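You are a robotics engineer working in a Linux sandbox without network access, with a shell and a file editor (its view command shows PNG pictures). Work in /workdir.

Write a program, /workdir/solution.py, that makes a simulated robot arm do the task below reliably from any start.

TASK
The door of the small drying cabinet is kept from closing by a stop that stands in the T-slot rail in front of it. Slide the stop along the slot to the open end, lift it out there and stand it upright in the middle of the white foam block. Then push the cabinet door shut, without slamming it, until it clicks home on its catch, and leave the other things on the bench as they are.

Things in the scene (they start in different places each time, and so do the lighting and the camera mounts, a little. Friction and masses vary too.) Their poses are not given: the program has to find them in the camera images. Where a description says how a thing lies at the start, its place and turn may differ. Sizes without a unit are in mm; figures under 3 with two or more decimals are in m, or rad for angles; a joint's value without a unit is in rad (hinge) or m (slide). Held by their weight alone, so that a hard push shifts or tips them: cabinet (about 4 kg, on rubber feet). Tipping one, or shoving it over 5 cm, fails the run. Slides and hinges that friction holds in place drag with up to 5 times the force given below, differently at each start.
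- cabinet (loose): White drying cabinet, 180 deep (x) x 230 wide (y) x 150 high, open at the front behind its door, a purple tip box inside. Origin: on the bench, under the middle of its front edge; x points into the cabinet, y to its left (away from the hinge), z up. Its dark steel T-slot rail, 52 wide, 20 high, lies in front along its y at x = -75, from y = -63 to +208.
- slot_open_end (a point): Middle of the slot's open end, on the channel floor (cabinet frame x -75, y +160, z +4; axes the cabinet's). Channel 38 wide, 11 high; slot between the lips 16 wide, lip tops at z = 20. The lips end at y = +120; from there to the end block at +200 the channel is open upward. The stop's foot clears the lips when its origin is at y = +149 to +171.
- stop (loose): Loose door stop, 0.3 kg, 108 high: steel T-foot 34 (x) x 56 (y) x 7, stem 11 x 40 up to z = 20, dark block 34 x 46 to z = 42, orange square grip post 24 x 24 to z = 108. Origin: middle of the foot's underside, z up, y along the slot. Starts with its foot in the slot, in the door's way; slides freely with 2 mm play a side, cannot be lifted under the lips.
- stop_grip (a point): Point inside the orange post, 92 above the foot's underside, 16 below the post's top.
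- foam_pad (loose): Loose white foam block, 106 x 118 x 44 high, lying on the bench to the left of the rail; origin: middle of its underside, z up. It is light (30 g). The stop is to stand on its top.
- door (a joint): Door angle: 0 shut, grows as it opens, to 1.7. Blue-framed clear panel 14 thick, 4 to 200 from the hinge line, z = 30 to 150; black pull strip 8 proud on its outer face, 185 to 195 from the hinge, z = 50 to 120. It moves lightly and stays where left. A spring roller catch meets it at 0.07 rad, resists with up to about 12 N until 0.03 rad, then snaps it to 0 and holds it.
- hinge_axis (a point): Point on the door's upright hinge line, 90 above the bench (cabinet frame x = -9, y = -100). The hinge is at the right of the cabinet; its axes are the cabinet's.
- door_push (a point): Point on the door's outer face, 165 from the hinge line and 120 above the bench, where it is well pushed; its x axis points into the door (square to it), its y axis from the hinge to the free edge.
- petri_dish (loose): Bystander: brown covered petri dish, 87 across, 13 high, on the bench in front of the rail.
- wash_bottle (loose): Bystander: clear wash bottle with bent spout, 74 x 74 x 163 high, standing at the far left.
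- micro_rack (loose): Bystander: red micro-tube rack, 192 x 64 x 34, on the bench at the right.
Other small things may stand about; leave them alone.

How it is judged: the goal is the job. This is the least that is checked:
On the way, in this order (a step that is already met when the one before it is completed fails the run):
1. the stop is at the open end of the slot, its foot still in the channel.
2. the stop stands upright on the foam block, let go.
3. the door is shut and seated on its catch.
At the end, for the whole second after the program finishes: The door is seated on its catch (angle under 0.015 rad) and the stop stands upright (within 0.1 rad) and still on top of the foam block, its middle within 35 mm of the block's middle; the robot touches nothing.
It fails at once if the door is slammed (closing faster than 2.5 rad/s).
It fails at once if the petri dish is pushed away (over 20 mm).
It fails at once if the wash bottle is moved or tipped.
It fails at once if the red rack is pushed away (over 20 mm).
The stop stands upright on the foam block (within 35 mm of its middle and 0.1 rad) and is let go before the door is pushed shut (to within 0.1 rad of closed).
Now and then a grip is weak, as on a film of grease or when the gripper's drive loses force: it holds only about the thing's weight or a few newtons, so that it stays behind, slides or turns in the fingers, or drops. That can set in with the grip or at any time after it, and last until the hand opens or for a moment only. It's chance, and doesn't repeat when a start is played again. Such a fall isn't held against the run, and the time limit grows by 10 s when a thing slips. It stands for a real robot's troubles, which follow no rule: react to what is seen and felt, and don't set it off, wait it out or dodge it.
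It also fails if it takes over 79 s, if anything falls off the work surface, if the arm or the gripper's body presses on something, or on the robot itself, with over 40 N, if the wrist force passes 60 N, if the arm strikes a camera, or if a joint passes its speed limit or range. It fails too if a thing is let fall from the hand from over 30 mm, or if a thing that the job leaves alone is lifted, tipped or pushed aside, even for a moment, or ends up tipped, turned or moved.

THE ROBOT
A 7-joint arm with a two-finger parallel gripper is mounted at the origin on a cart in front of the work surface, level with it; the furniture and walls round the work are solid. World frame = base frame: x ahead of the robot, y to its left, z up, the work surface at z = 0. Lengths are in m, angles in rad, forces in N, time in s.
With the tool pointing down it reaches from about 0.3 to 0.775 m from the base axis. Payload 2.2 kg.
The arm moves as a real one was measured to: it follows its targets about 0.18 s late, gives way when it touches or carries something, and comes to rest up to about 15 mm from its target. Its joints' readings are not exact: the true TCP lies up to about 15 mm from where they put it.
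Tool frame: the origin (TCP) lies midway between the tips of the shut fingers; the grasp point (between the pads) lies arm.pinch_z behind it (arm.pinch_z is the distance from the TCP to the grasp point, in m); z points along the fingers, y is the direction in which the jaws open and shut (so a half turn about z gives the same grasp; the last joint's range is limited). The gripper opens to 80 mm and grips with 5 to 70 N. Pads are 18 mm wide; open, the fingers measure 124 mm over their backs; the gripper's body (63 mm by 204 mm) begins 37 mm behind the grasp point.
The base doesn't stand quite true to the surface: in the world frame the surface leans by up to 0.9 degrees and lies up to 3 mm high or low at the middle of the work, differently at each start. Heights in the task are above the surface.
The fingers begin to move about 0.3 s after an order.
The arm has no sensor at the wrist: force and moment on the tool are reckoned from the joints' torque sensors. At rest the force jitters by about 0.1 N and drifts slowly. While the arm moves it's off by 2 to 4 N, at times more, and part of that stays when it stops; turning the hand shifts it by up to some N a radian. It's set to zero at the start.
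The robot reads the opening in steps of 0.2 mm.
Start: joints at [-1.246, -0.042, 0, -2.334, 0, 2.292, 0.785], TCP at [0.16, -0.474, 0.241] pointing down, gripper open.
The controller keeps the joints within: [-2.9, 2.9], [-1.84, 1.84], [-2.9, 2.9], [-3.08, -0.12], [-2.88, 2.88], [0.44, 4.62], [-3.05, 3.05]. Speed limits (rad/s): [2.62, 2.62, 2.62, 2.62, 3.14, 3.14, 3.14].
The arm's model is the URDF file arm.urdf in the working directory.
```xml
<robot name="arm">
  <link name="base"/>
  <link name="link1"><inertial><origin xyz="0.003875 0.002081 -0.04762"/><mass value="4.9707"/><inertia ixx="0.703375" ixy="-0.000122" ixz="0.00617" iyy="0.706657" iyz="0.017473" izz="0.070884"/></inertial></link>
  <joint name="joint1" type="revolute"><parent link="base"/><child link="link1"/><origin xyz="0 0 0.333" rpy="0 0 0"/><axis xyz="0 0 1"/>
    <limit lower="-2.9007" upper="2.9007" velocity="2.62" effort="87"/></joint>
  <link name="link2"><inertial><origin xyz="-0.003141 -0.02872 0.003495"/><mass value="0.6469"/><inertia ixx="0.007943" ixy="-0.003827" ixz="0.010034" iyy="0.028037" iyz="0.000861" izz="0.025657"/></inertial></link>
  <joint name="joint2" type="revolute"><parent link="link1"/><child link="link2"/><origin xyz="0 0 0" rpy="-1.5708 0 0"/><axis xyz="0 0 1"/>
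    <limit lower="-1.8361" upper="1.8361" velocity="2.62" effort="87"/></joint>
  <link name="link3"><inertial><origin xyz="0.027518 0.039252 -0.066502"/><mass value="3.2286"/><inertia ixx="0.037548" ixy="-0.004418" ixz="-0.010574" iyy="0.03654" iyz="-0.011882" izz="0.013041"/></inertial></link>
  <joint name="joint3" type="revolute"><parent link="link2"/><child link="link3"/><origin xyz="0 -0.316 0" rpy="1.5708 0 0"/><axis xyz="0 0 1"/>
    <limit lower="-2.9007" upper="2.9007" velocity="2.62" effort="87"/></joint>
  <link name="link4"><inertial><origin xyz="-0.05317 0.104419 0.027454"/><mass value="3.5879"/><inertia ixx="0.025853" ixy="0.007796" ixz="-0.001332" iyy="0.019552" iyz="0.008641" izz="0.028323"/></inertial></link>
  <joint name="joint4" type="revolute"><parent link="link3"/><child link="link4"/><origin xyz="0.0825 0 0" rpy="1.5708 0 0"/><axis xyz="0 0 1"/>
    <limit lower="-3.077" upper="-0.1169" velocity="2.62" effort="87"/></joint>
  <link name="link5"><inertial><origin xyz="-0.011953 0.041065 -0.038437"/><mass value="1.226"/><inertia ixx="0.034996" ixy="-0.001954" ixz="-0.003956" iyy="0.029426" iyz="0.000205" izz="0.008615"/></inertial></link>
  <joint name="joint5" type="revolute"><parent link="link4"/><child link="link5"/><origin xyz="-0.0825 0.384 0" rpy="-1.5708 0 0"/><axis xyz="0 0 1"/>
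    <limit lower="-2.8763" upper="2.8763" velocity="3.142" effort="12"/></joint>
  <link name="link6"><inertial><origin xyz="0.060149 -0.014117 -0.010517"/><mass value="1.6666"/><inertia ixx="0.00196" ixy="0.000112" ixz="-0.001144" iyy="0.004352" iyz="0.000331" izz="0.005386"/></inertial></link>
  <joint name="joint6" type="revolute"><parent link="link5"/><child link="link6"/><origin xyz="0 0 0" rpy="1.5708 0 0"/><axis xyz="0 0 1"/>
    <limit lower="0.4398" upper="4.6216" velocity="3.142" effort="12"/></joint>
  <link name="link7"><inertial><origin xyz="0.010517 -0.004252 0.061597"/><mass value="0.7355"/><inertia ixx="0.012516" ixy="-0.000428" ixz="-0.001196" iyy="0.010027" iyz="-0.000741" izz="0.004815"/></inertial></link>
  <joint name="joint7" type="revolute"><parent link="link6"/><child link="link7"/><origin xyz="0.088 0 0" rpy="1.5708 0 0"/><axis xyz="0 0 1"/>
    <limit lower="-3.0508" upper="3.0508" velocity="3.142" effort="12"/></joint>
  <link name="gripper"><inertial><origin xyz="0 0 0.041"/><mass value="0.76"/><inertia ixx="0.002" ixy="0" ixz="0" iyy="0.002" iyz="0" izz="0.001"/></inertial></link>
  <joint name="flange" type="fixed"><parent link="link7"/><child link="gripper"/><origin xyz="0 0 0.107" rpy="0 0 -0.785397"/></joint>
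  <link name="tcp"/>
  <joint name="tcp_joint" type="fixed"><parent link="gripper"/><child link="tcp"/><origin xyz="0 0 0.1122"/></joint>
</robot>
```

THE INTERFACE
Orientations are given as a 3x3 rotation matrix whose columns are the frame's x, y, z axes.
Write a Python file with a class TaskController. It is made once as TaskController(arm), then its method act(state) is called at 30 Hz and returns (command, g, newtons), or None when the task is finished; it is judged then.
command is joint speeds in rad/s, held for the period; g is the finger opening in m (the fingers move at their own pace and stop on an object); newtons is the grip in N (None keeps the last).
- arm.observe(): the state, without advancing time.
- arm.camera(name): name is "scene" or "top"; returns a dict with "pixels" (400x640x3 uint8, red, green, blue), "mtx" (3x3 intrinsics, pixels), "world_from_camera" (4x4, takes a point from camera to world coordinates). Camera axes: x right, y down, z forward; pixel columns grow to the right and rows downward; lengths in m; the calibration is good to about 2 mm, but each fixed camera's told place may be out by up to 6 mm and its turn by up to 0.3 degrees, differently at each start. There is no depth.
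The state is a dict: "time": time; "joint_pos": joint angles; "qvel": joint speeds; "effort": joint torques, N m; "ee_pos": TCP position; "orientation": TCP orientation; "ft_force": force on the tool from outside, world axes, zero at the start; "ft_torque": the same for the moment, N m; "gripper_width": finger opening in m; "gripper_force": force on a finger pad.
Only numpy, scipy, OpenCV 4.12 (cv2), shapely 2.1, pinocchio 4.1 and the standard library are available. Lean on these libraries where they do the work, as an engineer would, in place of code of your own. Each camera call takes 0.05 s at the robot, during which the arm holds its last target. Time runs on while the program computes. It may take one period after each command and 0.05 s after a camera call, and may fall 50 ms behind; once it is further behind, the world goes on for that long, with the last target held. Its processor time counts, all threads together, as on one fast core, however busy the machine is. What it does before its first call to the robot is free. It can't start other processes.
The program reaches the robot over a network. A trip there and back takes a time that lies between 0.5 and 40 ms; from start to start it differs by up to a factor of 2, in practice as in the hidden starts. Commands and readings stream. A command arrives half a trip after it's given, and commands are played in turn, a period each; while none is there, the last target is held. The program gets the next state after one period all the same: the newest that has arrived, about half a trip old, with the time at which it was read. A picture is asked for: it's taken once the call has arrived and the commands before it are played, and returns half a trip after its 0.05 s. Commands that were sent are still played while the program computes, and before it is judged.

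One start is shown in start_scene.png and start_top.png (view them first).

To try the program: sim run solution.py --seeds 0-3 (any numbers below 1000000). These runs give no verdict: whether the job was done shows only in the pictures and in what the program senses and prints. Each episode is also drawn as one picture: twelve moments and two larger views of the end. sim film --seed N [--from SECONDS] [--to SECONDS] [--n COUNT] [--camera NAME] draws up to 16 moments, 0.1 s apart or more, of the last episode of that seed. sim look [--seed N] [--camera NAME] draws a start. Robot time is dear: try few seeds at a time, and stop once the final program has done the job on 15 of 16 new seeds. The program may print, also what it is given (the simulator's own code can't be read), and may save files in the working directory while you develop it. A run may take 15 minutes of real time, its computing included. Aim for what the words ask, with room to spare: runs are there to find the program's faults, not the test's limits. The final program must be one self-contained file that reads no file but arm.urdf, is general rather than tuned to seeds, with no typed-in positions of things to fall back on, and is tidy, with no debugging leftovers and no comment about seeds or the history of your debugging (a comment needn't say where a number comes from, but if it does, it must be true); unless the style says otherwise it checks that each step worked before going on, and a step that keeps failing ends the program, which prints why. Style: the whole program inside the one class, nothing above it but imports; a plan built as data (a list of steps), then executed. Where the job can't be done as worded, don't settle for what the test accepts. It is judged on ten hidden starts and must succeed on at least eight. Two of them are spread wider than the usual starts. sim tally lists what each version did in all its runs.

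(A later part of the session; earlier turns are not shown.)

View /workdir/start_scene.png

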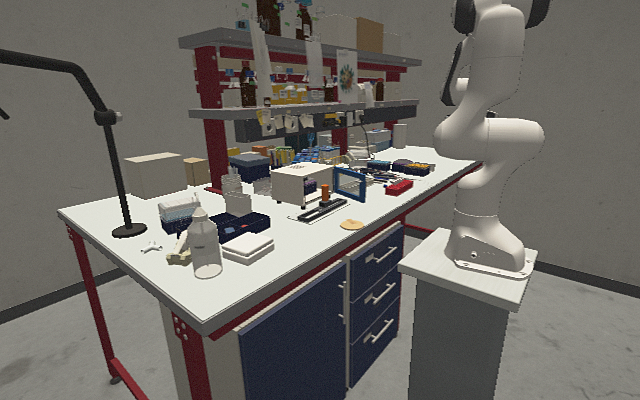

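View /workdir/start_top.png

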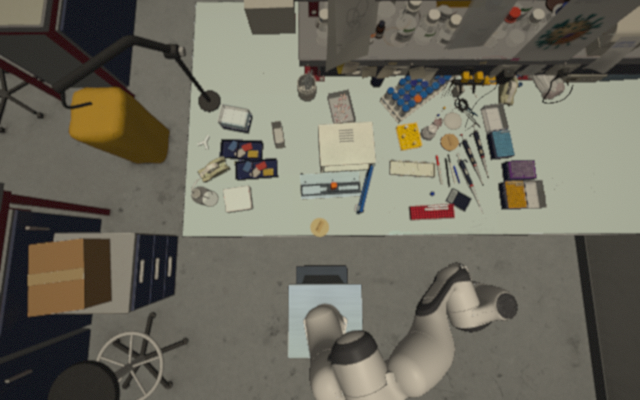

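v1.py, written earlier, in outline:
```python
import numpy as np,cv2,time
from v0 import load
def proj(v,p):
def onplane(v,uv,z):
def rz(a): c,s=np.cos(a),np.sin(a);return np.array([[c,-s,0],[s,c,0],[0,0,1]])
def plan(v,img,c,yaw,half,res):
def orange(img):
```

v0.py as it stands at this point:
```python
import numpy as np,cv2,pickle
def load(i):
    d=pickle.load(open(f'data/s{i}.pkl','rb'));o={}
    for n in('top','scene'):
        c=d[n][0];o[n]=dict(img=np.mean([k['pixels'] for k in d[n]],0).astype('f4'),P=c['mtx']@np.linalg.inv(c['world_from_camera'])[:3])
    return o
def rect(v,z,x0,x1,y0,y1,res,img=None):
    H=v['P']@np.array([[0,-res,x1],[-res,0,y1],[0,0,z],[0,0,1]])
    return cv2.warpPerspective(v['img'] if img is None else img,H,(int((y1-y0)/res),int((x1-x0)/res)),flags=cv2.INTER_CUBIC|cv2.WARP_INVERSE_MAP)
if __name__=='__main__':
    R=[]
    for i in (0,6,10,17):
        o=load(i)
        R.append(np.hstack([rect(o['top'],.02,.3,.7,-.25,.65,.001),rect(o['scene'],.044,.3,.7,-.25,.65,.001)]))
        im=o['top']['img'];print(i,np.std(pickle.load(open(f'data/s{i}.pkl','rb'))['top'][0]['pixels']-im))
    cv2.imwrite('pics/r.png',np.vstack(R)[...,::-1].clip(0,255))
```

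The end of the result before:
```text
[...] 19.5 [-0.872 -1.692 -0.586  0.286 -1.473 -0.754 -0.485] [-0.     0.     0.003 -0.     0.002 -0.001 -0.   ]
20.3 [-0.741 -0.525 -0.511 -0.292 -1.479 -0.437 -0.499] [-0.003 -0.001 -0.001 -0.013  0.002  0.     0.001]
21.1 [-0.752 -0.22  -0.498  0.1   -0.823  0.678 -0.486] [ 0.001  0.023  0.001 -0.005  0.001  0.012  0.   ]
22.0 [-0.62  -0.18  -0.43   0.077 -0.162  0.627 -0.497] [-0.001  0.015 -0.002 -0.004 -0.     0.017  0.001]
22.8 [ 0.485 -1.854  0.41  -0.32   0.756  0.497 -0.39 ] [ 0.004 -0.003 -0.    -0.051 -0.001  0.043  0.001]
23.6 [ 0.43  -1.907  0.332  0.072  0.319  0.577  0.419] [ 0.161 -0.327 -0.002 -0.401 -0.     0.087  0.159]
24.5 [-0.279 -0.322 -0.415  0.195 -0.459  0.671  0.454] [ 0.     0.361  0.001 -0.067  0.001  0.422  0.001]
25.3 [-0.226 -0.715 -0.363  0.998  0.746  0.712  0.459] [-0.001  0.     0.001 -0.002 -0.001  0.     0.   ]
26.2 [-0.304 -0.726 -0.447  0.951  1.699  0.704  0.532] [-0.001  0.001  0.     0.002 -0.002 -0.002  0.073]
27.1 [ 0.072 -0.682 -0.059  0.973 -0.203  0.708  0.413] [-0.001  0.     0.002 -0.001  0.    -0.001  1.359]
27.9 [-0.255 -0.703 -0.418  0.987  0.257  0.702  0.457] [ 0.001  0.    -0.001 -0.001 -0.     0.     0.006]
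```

```bash
cd /workdir; cat > z2.py <<'E'
import pickle,numpy as np,cv2
from v1 import *
log,pics=pickle.load(open('data/ex1.pkl','rb'))
R=[]
for c,st in pics[1:]+pics[:1]:
    k=c['top'];v=dict(img=k['pixels'],P=k['mtx']@np.linalg.inv(k['world_from_camera'])[:3])
    p=st['ee_pos']-.3*st['orientation'][:,2]
    im,A=plan(v,v['img'],p,0,(.07,.07),.0004);im=im.copy();cv2.circle(im,(175,175),75,(255,0,0));R.append(im)
    print(im[175,::10,1])
o=load(1);a=cv2.resize(o['scene']['img'][155:215,330:400],(702,600),interpolation=cv2.INTER_CUBIC)
b=cv2.resize(o['top']['img'][150:220,340:400],(500,600),interpolation=cv2.INTER_CUBIC)
c=cv2.resize(pics[0][0]['scene']['pixels'][150:210,320:375],(553,600),interpolation=cv2.INTER_CUBIC)
cv2.imwrite('pics/h.png',np.vstack([np.hstack(R),np.hstack([a,b,c])]).clip(0,255).astype('u1')[...,::-1])
E
python3 z2.py
```

View /workdir/pics/h.png

```text
[185 184 183 181 179 177 177 176 172 157   0  87  78  69  62  63  63  62
  63  64  65  66  67  63  59   0 168 200 205 204 203 203 204 203 204 203]
[186 183 183 182 179 177 176 177 173 157   0  86  78  69  62  62  62  63
  63  63  66  66  67  63  59   0 168 200 205 204 203 203 203 203 204 204]
[164 157 154 153 155 160 167 172 171 158   0  90  82  78  66  63  62  62
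  64  66  68  69  71  64  59   0 104 156 184 191 191 191 191 190 189 195]
[163 157 155 153 155 160 166 171 170 158   0  89  83  77  67  63  62  61
  64  67  69  69  71  66  58   0  87  96  89  92  99 104 118 149 174 194]
[109 110 111 109 109 111 110 110 110 111   0  75  56  59  58  57  60  60
  61  63  61  59  57  57  58   0  66 101 106 107 111 112 112 113 113 112]
```

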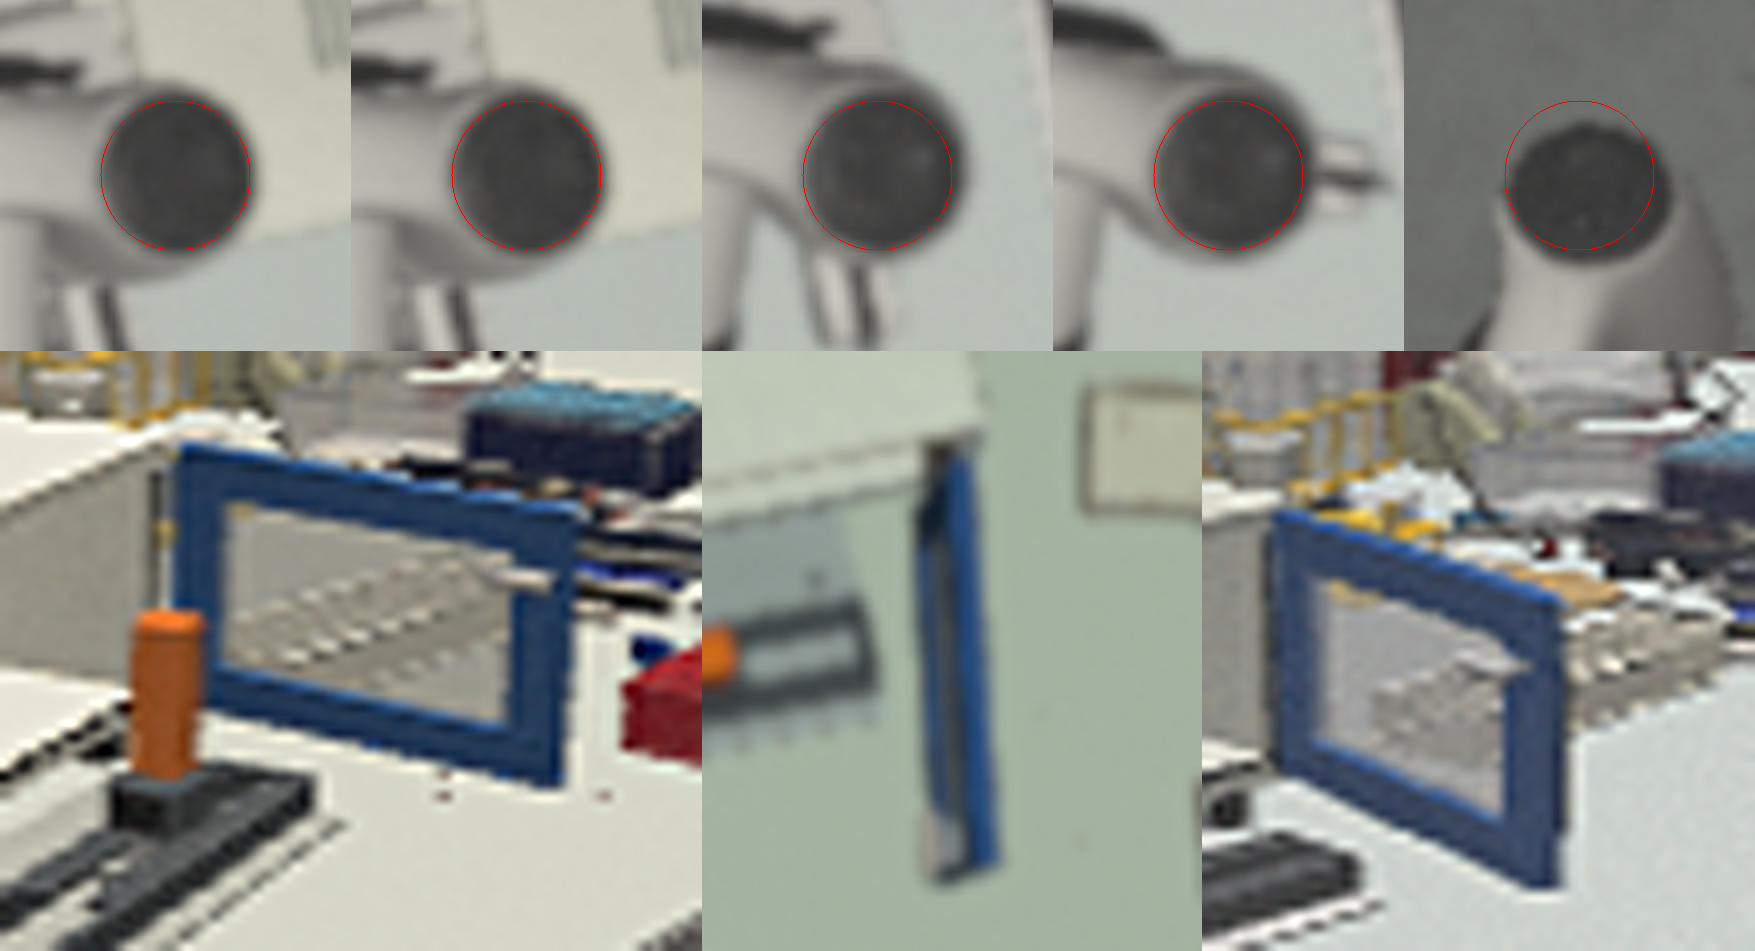

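```bash
cd /workdir; cat > solution.py <<'E'
import itertools
from collections import Counter, deque
from types import SimpleNamespace

import cv2
import numpy as np
import pinocchio as pin
from scipy.optimize import minimize, minimize_scalar
from scipy.spatial.transform import Rotation


class TaskController:
    """Takes the stop out of its rail, stands it on the foam and shuts the cabinet door.

    Positions are in the world as the top camera sees it, with the bench at z = 0;
    `self.offset` turns them into what the arm's joints read. Poses are pin.SE3.
    A step is a generator of commands that returns None, or the reason why it failed.
    """

    DT = 1 / 30
    MAX_FAILURES = 3

    # Cabinet frame.
    RAIL_X, RAIL_MID_Y, FLOOR_Z, OPEN_END_Y = -0.075, 0.0725, 0.004, 0.160
    HINGE = np.array([-0.009, -0.100, 0.0])
    # Door frame: x into the door, y from the hinge to the free edge. Boxes are (low, high).
    DOOR_HALF = 0.007
    DOOR_BARS = [((-0.007, 0.004, 0.030), (0.007, 0.200, 0.052)),
                 ((-0.007, 0.004, 0.128), (0.007, 0.200, 0.150)),
                 ((-0.007, 0.004, 0.030), (0.007, 0.026, 0.150)),
                 ((-0.007, 0.178, 0.030), (0.007, 0.200, 0.150))]
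    # Stop frame.
    POST = ((-0.012, -0.012, 0.042), (0.012, 0.012, 0.108))
    POST_MID_Z, POST_TOP_Z, GRIP_Z = 0.075, 0.108, 0.089
    FOAM_HALF, FOAM_TOP = np.array([0.053, 0.059]), 0.044
    # Hand. The cap is the dark disc on top of the wrist, on the tool's axis.
    BODY_HALF = np.array([0.0315, 0.102])
    FINGER_HALF_X, FINGER_BACK = 0.009, 0.014
    CAP_HEIGHT, CAP_RADIUS = 0.295, 0.032
    OPEN, GRIP_FORCE = 0.08, 60.0
    TRAVEL_Z = 0.19
    # Approximate servo model, used to feed joint friction forward.
    JOINT_STIFFNESS = np.diag([40.0, 30, 50, 25, 35, 25, 10])
    TOOL_STIFFNESS = np.diag([350.0, 350, 350, 14, 14, 14])
    JOINT_FRICTION = np.array([0.6, 0.85, 0.5, 0.95, 0.5, 0.55, 0.49])

    def __init__(self, arm):
        cv2.setNumThreads(1)
        self.arm = arm
        self.model = pin.buildModelFromUrdf("arm.urdf")
        self.data = self.model.createData()
        self.tcp_id = self.model.getFrameId("tcp")
        self.offset = np.zeros(3)
        self.opening, self.state, self.script = self.OPEN, None, None
        self.cabinet = self.stop = self.foam = self.door = self.scene_shift = None
        self.held = None

    def act(self, state):
        self.state = state
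        if self.script is None:
            self.q_ref = np.array(state["joint_pos"])
            self.q_sent, self.trim = self.q_ref.copy(), np.zeros(7)
            self.q_past = deque([self.q_ref] * 3, maxlen=3)
            self.script = self.execute()
        return next(self.script, None)

    # ------------------------------------------------------------------ plan

    def execute(self):
        plan = [
            ("survey the bench", self.survey),
            ("find the hand", self.find_hand),
            ("make room beside the door", self.make_room),
            ("grip the stop", self.grip_stop),
            ("slide the stop to the open end", self.slide_stop),
            ("lift the stop", self.lift_stop),
            ("carry the stop to the foam", self.carry_stop),
            ("stand the stop on the foam", self.set_down),
            ("check the stop", self.check_stop),
            ("push the door shut", self.shut_door),
            ("check the door", self.check_door),
        ]
        for name, step in plan:
            why = yield from step()
            print(f"{self.state['time']:5.1f} s  {name}: {why or 'done'}")
            if why:
                return

    # ----------------------------------------------------------------- steps

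    def survey(self):
        yield from self.wait(self.DT)
        top, scene = self.picture("top", 2), self.picture("scene")
        self.cabinet = self.find_cabinet(top)
        if self.cabinet is None:
            return "the rail is not to be seen"
        self.stop = self.find_stop_in_slot(top)
        if self.stop is None:
            return "the stop is not to be seen"
        self.align_scene(scene)
        self.door = self.find_door(top)
        self.foam = self.find_foam(top)
        if self.foam is None:
            return "the foam block is not to be seen"

    def find_hand(self):
        """Measures the arm's offset: sideways in the top camera, in height by touching the post."""
        self.opening = 0.0
        down = self.hand_rotation(self.yaw(self.stop))
        top = self.stop.act(np.array([0, 0, self.POST_TOP_Z]))
        yield from self.move(self.at_height(top, self.TRAVEL_Z), down, speed=0.4)
        yield from self.move(top + [0, 0, 0.035])
        yield from self.settle(0.003)
        if not self.sight_wrist():
            return "the wrist is not to be seen"
        yield from self.move(top + [0, 0, 0.022])
        yield from self.settle(0.003)
        if not (yield from self.feel(top - [0, 0, 0.02], 4.0)):
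            return "the fingers did not meet the post"
        self.offset[2] += self.tcp().translation[2] - top[2]
        self.relax()
        yield from self.move(top + [0, 0, 0.018])

    def door_clearance(self, angle):
        """Room between the door and the gripper's body when the hand is centred on the stop."""
        reach = self.HINGE[0] - self.RAIL_X + np.array([-1, 1]) * self.BODY_HALF[0]
        face = self.HINGE[1] + np.max(reach / np.tan(angle)) + self.DOOR_HALF / np.sin(angle)
        return self.cabinet.actInv(self.stop.translation)[1] - self.BODY_HALF[1] - face

    def make_room(self):
        """Swings the door wider with the back of the shut fingers if it is in the hand's way."""
        if self.door_clearance(self.door) > 0.008:
            return None
        goal = next((a for a in np.arange(self.door, 1.6, 0.01) if self.door_clearance(a) > 0.022), 1.6)

        def behind(angle):
            return self.door_pose(angle).act(np.array([self.DOOR_HALF + self.FINGER_BACK, 0.135, 0.133]))

        yield from self.move(behind(self.door - 0.15))
        yield from self.move(behind(goal), speed=0.06)
        yield from self.settle(0.003)
        yield from self.move(self.stop.act(np.array([0, 0, self.POST_TOP_Z + 0.02])))
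        self.door = self.find_door(self.picture("scene"))
        if self.door_clearance(self.door) < -0.008:
            return "the door is still in the hand's way"

    def grip_stop(self):
        self.opening = self.OPEN
        aside = np.clip(0.014 - self.door_clearance(self.door), 0, 0.016)
        goal = self.stop.act(np.array([0, aside, self.GRIP_Z - self.arm.pinch_z]))
        yield from self.move(self.at_height(goal, self.tcp().translation[2]))
        yield from self.until(lambda: self.state["gripper_width"] > 0.07, 1.5)
        yield from self.settle(0.002)
        if (yield from self.feel(goal, 8.0, speed=0.06)):
            self.relax()
            return "the hand met something on the way down"
        yield from self.settle(0.002)
        self.opening = 0.0
        yield from self.wait(0.5)
        yield from self.until(lambda: self.state["gripper_force"] > 0.5 * self.GRIP_FORCE, 1.2)
        yield from self.wait(0.15)
        if not self.holding():
            return "the post is not between the fingers"

    def slide_stop(self):
        along = self.cabinet.rotation[:, 1]
        for _ in range(3):
            left = self.OPEN_END_Y - self.slot_position(self.picture("scene"))
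            if abs(left) < 0.004:
                return None
            goal = self.reference().translation + left * along
            if (yield from self.feel(goal, 20.0, speed=0.07, soft=True)):
                self.relax()
                return "the stop jammed in the slot"
            yield from self.wait(0.35, soft=True)
            if not self.holding():
                return "the stop slipped from the fingers"
        return "the stop does not reach the open end"

    def lift_stop(self):
        start = self.reference().translation
        if (yield from self.feel(start + [0, 0, 0.03], 14.0, speed=0.05, soft=True)):
            self.relax()
            return "the foot is caught in the rail"
        yield from self.move(start + [0, 0, 0.07])
        yield from self.settle(0.004)
        if not self.holding():
            return "the stop stayed behind"

    def carry_stop(self):
        goal = self.foam + [0, 0, self.GRIP_Z - self.arm.pinch_z + 0.028]
        yield from self.move(goal, self.hand_rotation(np.pi / 2))
        yield from self.settle(0.003)
        if not self.holding():
            return "the stop was dropped"
        self.sight_wrist()
        yield from self.move(goal)
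        yield from self.settle(0.002)

    def set_down(self):
        goal = self.foam + [0, 0, self.GRIP_Z - self.arm.pinch_z - 0.03]
        if not (yield from self.feel(goal, 6.0, speed=0.025)):
            return "the foot did not meet the foam"
        self.relax()
        yield from self.wait(0.2)
        self.opening = self.OPEN
        yield from self.until(lambda: self.state["gripper_width"] > 0.06, 1.5)
        yield from self.move(self.at_height(self.reference().translation, 0.21))

    def check_stop(self):
        yield from self.stand_clear()
        self.picture("top"), self.picture("scene")

    def shut_door(self):
        lean = Rotation.from_euler("y", -0.25).as_matrix()

        def pusher(angle, gap=0.0):
            door = self.door_pose(angle)
            point = door.act(np.array([-self.DOOR_HALF - self.FINGER_HALF_X - gap, 0.16, 0.12]))
            return pin.SE3(door.rotation @ lean @ self.hand_rotation(0), point)

        self.opening = 0.0
        first = self.door + 0.18
        start = pusher(first)
        yield from self.move(self.at_height(start.translation, self.TRAVEL_Z), start.rotation)
        if (yield from self.feel(start.translation, 8.0, speed=0.1)):
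            self.relax()
            return "the hand met something behind the door"
        yield from self.follow(lambda u: pusher(first + u * (0.16 - first)), (first - 0.16) / 0.45)
        yield from self.wait(0.2)
        inward = self.cabinet.rotation[:, 0]
        yield from self.feel(self.reference().translation + 0.08 * inward, 17.0, speed=0.025)
        self.relax()
        yield from self.move(self.tcp().translation - 0.03 * inward + [0, 0, 0.07])

    def check_door(self):
        yield from self.stand_clear()
        top = self.picture("top", 2)
        self.cabinet = self.find_cabinet(top)
        self.door = self.find_door(top)
        self.picture("scene")
        if self.door > 0.035:
            return "the door is not on its catch"

    def stand_clear(self):
        """Takes the hand to the robot's side of the hinge, out of both cameras' way."""
        hinge = self.cabinet.act(self.HINGE)
        spot = self.at_height(0.38 * hinge / np.linalg.norm(hinge), 0.21)
        yield from self.move(spot, self.hand_rotation(np.arctan2(*self.reference().rotation[1::-1, 0])), speed=0.35)
        yield from self.wait(0.2)

    def holding(self):
        return 0.020 < self.state["gripper_width"] < 0.030

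    # ---------------------------------------------------------------- motion

    @staticmethod
    def turn(yaw):
        return pin.rpy.rpyToMatrix(0.0, 0.0, float(yaw))

    @staticmethod
    def yaw(pose):
        return np.arctan2(pose.rotation[1, 0], pose.rotation[0, 0])

    @staticmethod
    def at_height(point, z):
        return np.array([point[0], point[1], z])

    def hand_rotation(self, yaw):
        return self.turn(yaw) @ np.diag([1.0, -1.0, -1.0])

    def door_pose(self, angle):
        return self.cabinet * pin.SE3(self.turn(angle), self.HINGE)

    def forward(self, q):
        pin.framesForwardKinematics(self.model, self.data, q)
        pose = self.data.oMf[self.tcp_id]
        return pin.SE3(pose.rotation.copy(), pose.translation - self.offset)

    def jacobian(self, q):
        return pin.computeFrameJacobian(self.model, self.data, q, self.tcp_id, pin.LOCAL_WORLD_ALIGNED)

    def tcp(self):
        return self.forward(np.array(self.state["joint_pos"]))

    def reference(self):
        return self.forward(self.q_ref)

    def inverse(self, goal, q):
        """Damped least squares from q; joint 3 moves reluctantly, which keeps the elbow up."""
        weight = np.array([1, 1, 0.15, 1, 1, 1, 1])
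        for _ in range(3):
            pose, jac = self.forward(q), self.jacobian(q) * weight
            error = np.r_[goal.translation - pose.translation, pin.log3(goal.rotation @ pose.rotation.T)]
            q = q + weight * (jac.T @ np.linalg.solve(jac @ jac.T + 1e-5 * np.eye(6), error))
            q = np.clip(q, self.model.lowerPositionLimit + 0.08, self.model.upperPositionLimit - 0.08)
        return q

    def command(self, q, soft=False):
        """One period towards q. Unless soft, the error that friction and load leave is fed back."""
        speed = (q - self.q_ref) / self.DT
        error = np.clip(self.q_past[0] - self.state["joint_pos"], -0.03, 0.03) * (not soft)
        self.q_ref = q
        self.q_past.append(q)
        self.trim += 2.5 * self.DT * error / (1 + (speed / 0.3) ** 2)
        self.trim = np.clip(self.trim, -0.05, 0.05)
        jac = self.jacobian(q)
        stiffness = self.JOINT_STIFFNESS + jac.T @ self.TOOL_STIFFNESS @ jac
        friction = 0.7 * self.JOINT_FRICTION * np.tanh((speed + 4 * error) / 0.02)
        target = q + 0.1 * speed + self.trim + np.linalg.solve(stiffness, friction)
        limit = 0.7 * self.model.velocityLimit
        velocity = np.clip((target - self.q_sent) / self.DT, -limit, limit)
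        self.q_sent = self.q_sent + velocity * self.DT
        return velocity, self.opening, self.GRIP_FORCE

    def relax(self):
        """Stops pressing: the reference and the target go back to where the arm is."""
        self.q_ref = np.array(self.state["joint_pos"])
        self.q_past.extend([self.q_ref] * 3)
        self.trim = self.free_trim.copy()

    def until(self, condition, timeout, soft=False):
        for _ in range(round(timeout / self.DT)):
            if condition():
                return True
            yield self.command(self.q_ref, soft)
        return False

    def wait(self, seconds, soft=False):
        yield from self.until(lambda: False, seconds, soft)

    def settle(self, tolerance):
        def there():
            error = np.linalg.norm(self.tcp().translation - self.reference().translation)
            return error < tolerance and np.abs(self.state["qvel"]).max() < 0.03

        yield from self.until(there, 1.0)

    def follow(self, path, duration, abort=None, soft=False):
        """Tracks path(0..1) with smooth ends; returns True if abort() cut it short."""
        ramp = max(0.25, min(0.7, duration))
        count = int(np.ceil((max(duration, ramp) + ramp) / self.DT))
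        times = (np.arange(count) + 0.5) * self.DT
        pace = np.sin(np.pi / 2 * np.clip(np.minimum(times, times[::-1]) / ramp, 0, 1)) ** 2
        for u in np.cumsum(pace) / pace.sum():
            if abort and abort():
                return True
            yield self.command(self.inverse(path(u), self.q_ref), soft)
        return False

    def move(self, point, rotation=None, speed=0.25, abort=None, soft=False):
        start = self.reference()
        shift = point - start.translation
        twist = np.zeros(3) if rotation is None else pin.log3(rotation @ start.rotation.T)
        duration = max(np.linalg.norm(shift) / speed, np.linalg.norm(twist) / 1.2)
        return (yield from self.follow(
            lambda u: pin.SE3(pin.exp3(u * twist) @ start.rotation, start.translation + u * shift),
            duration, abort, soft))

    def feel(self, point, newtons, speed=0.025, soft=False):
        """Moves straight towards point; returns True if a force of newtons opposed it."""
        direction = point - self.reference().translation
        direction /= np.linalg.norm(direction)
        before = np.array(self.state["ft_force"])
        self.free_trim = self.trim.copy()
        return (yield from self.move(
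            point, speed=speed, soft=soft,
            abort=lambda: (before - self.state["ft_force"]) @ direction > newtons))

    # ---------------------------------------------------------------- vision

    def picture(self, name, frames=1):
        shots = [self.arm.camera(name) for _ in range(frames)]
        matrix = shots[0]["mtx"] @ np.linalg.inv(shots[0]["world_from_camera"])[:3]
        if name == "scene" and self.scene_shift is not None:
            matrix[:2] += np.outer(self.scene_shift, matrix[2])
        image = np.mean([shot["pixels"] for shot in shots], axis=0, dtype=np.float32)
        return SimpleNamespace(image=image, matrix=matrix)

    @staticmethod
    def project(view, points):
        rays = points @ view.matrix[:, :3].T + view.matrix[:, 3]
        return rays[..., :2] / rays[..., 2:]

    @staticmethod
    def on_plane(view, pixel, z):
        plane = np.array([[1, 0, 0], [0, 1, 0], [0, 0, z], [0, 0, 1]])
        point = np.linalg.solve(view.matrix @ plane, [*pixel, 1])
        return np.array([*point[:2] / point[2], z])

    def plan_view(self, view, image, centre, yaw, half, step):
        """A level patch of the image, and the matrix from its (column, row, 1) to the world."""
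        count = np.round(np.array(half) / step).astype(int)
        axes = self.turn(yaw)[:, :2] * step
        to_world = np.c_[axes, centre - axes @ count]
        patch = cv2.warpPerspective(image, view.matrix @ np.vstack([to_world, [0, 0, 1]]), tuple(2 * count + 1),
                                    flags=cv2.INTER_LINEAR | cv2.WARP_INVERSE_MAP)
        return patch, to_world

    def window(self, view, point, radius):
        column, row = np.clip(self.project(view, point), 0, view.image.shape[1::-1]).astype(int)
        return np.s_[max(row - radius, 0):row + radius, max(column - radius, 0):column + radius]

    def silhouette(self, view, window, pose, boxes):
        """The share of each pixel of the window that the boxes cover."""
        fine = 4
        height, width = view.image[window].shape[:2]
        canvas = np.zeros((height * fine, width * fine), np.uint8)
        for box in boxes:
            corners = np.array(list(itertools.product(*zip(*box)))) @ pose.rotation.T + pose.translation
            pixels = (self.project(view, corners) - [window[1].start, window[0].start] + 0.5) * fine - 0.5
            cv2.fillConvexPoly(canvas, cv2.convexHull(np.int32(np.round(pixels * 16))), 255, cv2.LINE_8, 4)
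        return cv2.resize(canvas, (width, height), interpolation=cv2.INTER_AREA).astype(np.float32) / 255

    @staticmethod
    def likeness(a, b):
        a, b = (a - a.mean()).ravel(), (b - b.mean()).ravel()
        return float(a @ b / (np.linalg.norm(a) * np.linalg.norm(b) + 1e-9))

    @staticmethod
    def orange(image):
        """0 to 1 per pixel: how much it has the post's colour, in light or in shade."""
        red, green, blue = np.moveaxis(image, -1, 0)
        strength = np.clip(((red - blue) / (red + 20) - 0.3) / 0.25, 0, 1)
        return strength * (green < 0.72 * red) * (green - blue > 0.12 * (red - blue))

    def orange_blobs(self, view):
        weight = self.orange(view.image)
        count, labels, stats, _ = cv2.connectedComponentsWithStats(np.uint8(weight > 0.2))
        blobs = []
        for label in np.flatnonzero(stats[1:, cv2.CC_STAT_AREA] >= 14) + 1:
            rows, columns = np.nonzero(labels == label)
            blobs.append(np.average(np.c_[columns, rows], axis=0, weights=weight[rows, columns]))
        return blobs

    def rail_template(self, step):
        x, y = np.meshgrid(np.arange(-0.036, 0.0361, step / 4), np.arange(-0.144, 0.1441, step / 4))
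        x, y = np.abs(x), y + self.RAIL_MID_Y
        steel = (x < 0.0265) & (y > -0.063) & (y < 0.208)
        steel &= ~((x < 0.007) & (y > -0.055) & (y < 0.130)) & ~((x < 0.018) & (y > 0.120) & (y < 0.200))
        return cv2.GaussianBlur(np.float32(~steel), (0, 0), 0.012 / step)[::4, ::4].copy()

    def find_cabinet(self, top):
        """Finds the rail anywhere in reach, then fits it finely; the rail gives the cabinet's frame."""
        grey = np.ascontiguousarray(top.image[..., 1])
        template, matches = self.rail_template(0.004), []
        for yaw in np.arange(-0.78, 0.79, 0.06):
            patch, to_world = self.plan_view(top, grey, np.array([0.55, 0, 0.012]), yaw, (0.3, 0.5), 0.004)
            _, score, _, corner = cv2.minMaxLoc(cv2.matchTemplate(patch, template, cv2.TM_CCOEFF_NORMED))
            matches.append((score, yaw, to_world @ [corner[0] + 9, corner[1] + 36, 1]))
        score, yaw, centre = max(matches, key=lambda match: match[0])
        if score < 0.55:
            return None
        patch, to_world = self.plan_view(top, grey, centre, yaw, (0.036, 0.144), 0.002)
        post, _ = self.plan_view(top, self.orange(top.image), centre, yaw, (0.036, 0.144), 0.002)
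        usable = 1 - cv2.dilate(np.uint8(post > 0.5), np.ones((27, 73), np.uint8))
        _, warp = cv2.findTransformECC(self.rail_template(0.002), patch, np.eye(2, 3, dtype=np.float32),
                                       cv2.MOTION_EUCLIDEAN, (3, 50, 1e-5), usable, 1)
        rotation = self.turn(yaw + np.arctan2(warp[1, 0], warp[0, 0]))
        centre = to_world @ np.r_[warp @ [18, 72, 1], 1]
        return pin.SE3(rotation, centre - rotation @ [self.RAIL_X, self.RAIL_MID_Y, 0.012])

    def in_slot(self, y):
        return self.cabinet * pin.SE3(np.eye(3), np.array([self.RAIL_X, y, self.FLOOR_Z]))

    def find_stop_in_slot(self, top):
        for blob in self.orange_blobs(top):
            x, y, _ = self.cabinet.actInv(self.on_plane(top, blob, self.FLOOR_Z + self.POST_MID_Z))
            if abs(x - self.RAIL_X) < 0.015 and -0.05 < y < 0.19:
                return self.in_slot(y)
        return None

    def align_scene(self, scene):
        """Shifts the scene camera so that it sees the post where the top camera does."""
        expected = self.project(scene, self.stop.act(np.array([0, 0, self.POST_MID_Z])))
        self.scene_shift = min((blob - expected for blob in self.orange_blobs(scene)), key=np.linalg.norm)

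    def slot_position(self, scene):
        """The stop's y in the slot, from the part of the post that shows below the fingers."""
        guess = self.cabinet.actInv(self.tcp().translation)[1]
        window = self.window(scene, self.in_slot(guess).act(np.array([0, 0, 0.06])), 20)
        seen = self.orange(scene.image[window])
        shaft = [(self.POST[0], (0.012, 0.012, 0.07))]
        places = guess + np.arange(-0.03, 0.03, 0.001)
        return max(places, key=lambda y: self.likeness(seen, self.silhouette(scene, window, self.in_slot(y), shaft)))

    def find_door(self, view):
        window = self.window(view, self.cabinet.act(self.HINGE + [-0.08, 0.08, 0.09]), 50)
        image = view.image[window]
        blue = np.clip((image[..., 2] - image[..., 0]) / (image.sum(axis=2) + 20) - 0.06, 0, 0.15)

        def misfit(angle):
            return -self.likeness(blue, self.silhouette(view, window, self.door_pose(angle), self.DOOR_BARS))

        rough = min(np.arange(0, 1.75, 0.05), key=misfit)
        return minimize_scalar(misfit, bounds=(rough - 0.06, rough + 0.06), options={"xatol": 0.002}).x

    def find_foam(self, top):
        """The middle of the foam's top: a plain, light rectangle of its size with four edges."""
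        step = 0.003
        half = np.round(self.FOAM_HALF / step).astype(int)
        image = np.log(cv2.GaussianBlur(top.image, (0, 0), 0.6) + 10)
        centre = self.cabinet.act(np.array([-0.15, 0.42, self.FOAM_TOP]))
        best = (0.0, None)
        for yaw in np.arange(0, np.pi, np.pi / 30):
            patch, to_world = self.plan_view(top, image, centre, yaw, (0.3, 0.3), step)
            slopes = [np.linalg.norm(cv2.Sobel(patch, -1, dx, 1 - dx, scale=1 / 8), axis=2) for dx in (1, 0)]
            slopes = [np.sqrt(np.minimum(slope, 0.04) / 0.04) for slope in slopes]
            across_x = cv2.blur(slopes[0], (1, 2 * half[1] - 5))
            across_y = cv2.blur(slopes[1], (2 * half[0] - 5, 1))
            sides = np.array([np.roll(across_x, sign * half[0], 1) for sign in (1, -1)]
                             + [np.roll(across_y, sign * half[1], 0) for sign in (1, -1)])
            rough = cv2.blur(np.maximum(*slopes), tuple(2 * half - 5))
            light = cv2.blur(patch[..., 0], tuple(2 * half - 5))
            score = (sides.min(axis=0) + sides.mean(axis=0)) / 2 - 1.5 * rough
            rows, columns = np.indices(score.shape)
            x, y = np.tensordot(to_world[:2], [columns, rows, np.ones_like(rows)], 1)
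            allowed = (light > np.median(patch[..., 0]) - 0.1) & (np.hypot(x, y) < 0.8)
            allowed &= np.hypot(x - centre[0], y - centre[1]) < 0.24
            _, value, _, at = cv2.minMaxLoc(score, np.uint8(allowed))
            if value > best[0]:
                best = (value, to_world @ [*at, 1])
                self.foam_yaw = yaw
        self.foam_score = best[0]
        return best[1]

    def sight_wrist(self):
        """Corrects the sideways offset from where the top camera sees the wrist's cap."""
        top, tcp, step = self.picture("top"), self.tcp(), 0.001
        expected = tcp.act(np.array([0, 0, -self.CAP_HEIGHT]))
        patch, to_world = self.plan_view(top, np.log(top.image[..., 1] + 10), expected, 0, (0.08, 0.08), step)
        radius = np.hypot(*np.mgrid[-38:39, -38:39]) * step
        template = np.float32(np.tanh((radius - self.CAP_RADIUS) / 0.003))
        scores = cv2.matchTemplate(patch, template, cv2.TM_CCOEFF_NORMED, mask=np.uint8(radius < 0.0385))
        _, score, _, corner = cv2.minMaxLoc(np.nan_to_num(scores, posinf=0))
        self.cap_score = score
        if score < 0.6:
            return False
        self.offset += expected - to_world @ [corner[0] + 38, corner[1] + 38, 1]
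        return True
E
cat > off.py <<'E'
import pickle,numpy as np,cv2,time,itertools,sys
from solution import TaskController
np.set_printoptions(precision=1,suppress=True,linewidth=200)
class A:
    pinch_z=.0088
    def __init__(s,d): s.d=d;s.k=0
    def camera(s,n): s.k+=1;return s.d[n][s.k%len(s.d[n])]
T=[];O=[]
for i in range(20):
    d=pickle.load(open(f'data/s{i}.pkl','rb'));c=TaskController(A(d));t0=time.process_time()
    while c.act(d['st']) is not None and c.foam is None: pass
    dt=time.process_time()-t0
    c.sight_wrist();O.append(c.offset.copy())
    top,sc=c.picture('top'),c.picture('scene')
    bl=min((c.cabinet.actInv(c.on_plane(top,b,.079)) for b in c.orange_blobs(top)),key=np.linalg.norm)
    print(i,'t%.2f'%dt,bl*1000,'shift',c.scene_shift,'door %.3f %.3f'%(c.door,c.find_door(sc)),'foam',c.foam*1000,'%.2f'%c.foam_score,'cap %.2f'%c.cap_score,c.offset*1000)
    im,M=c.plan_view(top,top.image,c.foam,c.foam_yaw,(.1,.1),.0006);im=im.copy()
    cv2.rectangle(im,(167-88,167-98),(167+88,167+98),(255,0,0));T.append(im)
print(np.mean(O,0)*1000,np.std(O,0)*1000)
cv2.imwrite('pics/h.png',np.vstack([np.hstack(T[i:i+5]) for i in range(0,20,5)]).astype('u1')[...,::-1])
E
OMP_NUM_THREADS=1 python3 off.py | grep -v survey
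```

View /workdir/pics/h.png

```text
0 t0.15 [-74.6  59.9  79. ] shift [ 2.4 -0. ] door 1.415 1.412 foam [488.3 339.5  44. ] 0.27 cap 0.91 [-3. -3.  0.]
1 t0.14 [-72.9  33.7  79. ] shift [-0.9  0.5] door 1.411 1.396 foam [481.5 393.2  44. ] 0.39 cap 0.92 [  1. -11.   0.]
2 t0.13 [-74.8  50.2  79. ] shift [0.8 2.3] door 1.339 1.334 foam [472.1 358.1  44. ] 0.40 cap 0.89 [-5. -2.  0.]
3 t0.16 [-75.7  23.8  79. ] shift [-1.4  0.1] door 1.470 1.464 foam [452.2 338.1  44. ] 0.35 cap 0.91 [-2.  4.  0.]
4 t0.13 [-74.2  54.8  79. ] shift [-0.3 -2.2] door 1.255 1.249 foam [501.6 414.9  44. ] 0.37 cap 0.89 [  2. -10.   0.]
5 t0.13 [-74.4  31.2  79. ] shift [-1.3 -0.1] door 1.272 1.266 foam [464.3 283.6  44. ] 0.42 cap 0.87 [ 0. -4.  0.]
6 t0.13 [-72.9  45.7  79. ] shift [-2.3 -1.7] door 1.449 1.436 foam [441.3 377.1  44. ] 0.37 cap 0.91 [-1. -0.  0.]
7 t0.13 [-75.5  57.2  79. ] shift [0.8 0.3] door 1.503 1.483 foam [495.  304.7  44. ] 0.44 cap 0.90 [-2. -1.  0.]
8 t0.14 [-74.6  33.3  79. ] shift [-0.4 -1.8] door 1.284 1.276 foam [451.2 292.7  44. ] 0.31 cap 0.89 [-1.  3.  0.]
9 t0.14 [-76.5  59.9  79. ] shift [1.4 0.7] door 1.260 1.249 foam [443.8 243.9  44. ] 0.42 cap 0.90 [-4. -3.  0.]
10 t0.15 [-73.3  20.9  79. ] shift [ 0.3 -0.5] door 1.286 1.278 foam [478.4 394.9  44. ] 0.39 cap 0.90 [-2. -5.  0.]
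11 t0.15 [-73.6  62.4  79. ] shift [-1.3 -0. ] door 1.518 1.515 foam [480.3 354.   44. ] 0.37 cap 0.89 [ 5. -1.  0.]
12 t0.13 [-76.   25.4  79. ] shift [-65.4 -42.1] door 1.506 1.754 foam [470.4 210.6  44. ] 0.42 cap 0.89 [ 0. -8.  0.]
13 t0.14 [-72.   61.9  79. ] shift [ 3.1 -0.1] door 1.531 1.510 foam [528.7 218.1  44. ] 0.43 cap 0.90 [-7. -5.  0.]
14 t0.14 [-75.4  63.3  79. ] shift [-0.1 -0.5] door 1.340 1.336 foam [489.6 317.5  44. ] 0.33 cap 0.87 [-2. -7.  0.]
Traceback (most recent call last):
  File "/workdir/off.py", line 16, in <module>
    print(i,'t%.2f'%dt,bl*1000,'shift',c.scene_shift,'door %.3f %.3f'%(c.door,c.find_door(sc)),'foam',c.foam*1000,'%.2f'%c.foam_score,'cap %.2f'%c.cap_score,c.offset*1000)
                                                     ~~~~~~~~~~~~~~~~^~~~~~~~~~~~~~~~~~~~~~~~~
TypeError: must be real number, not NoneType
```

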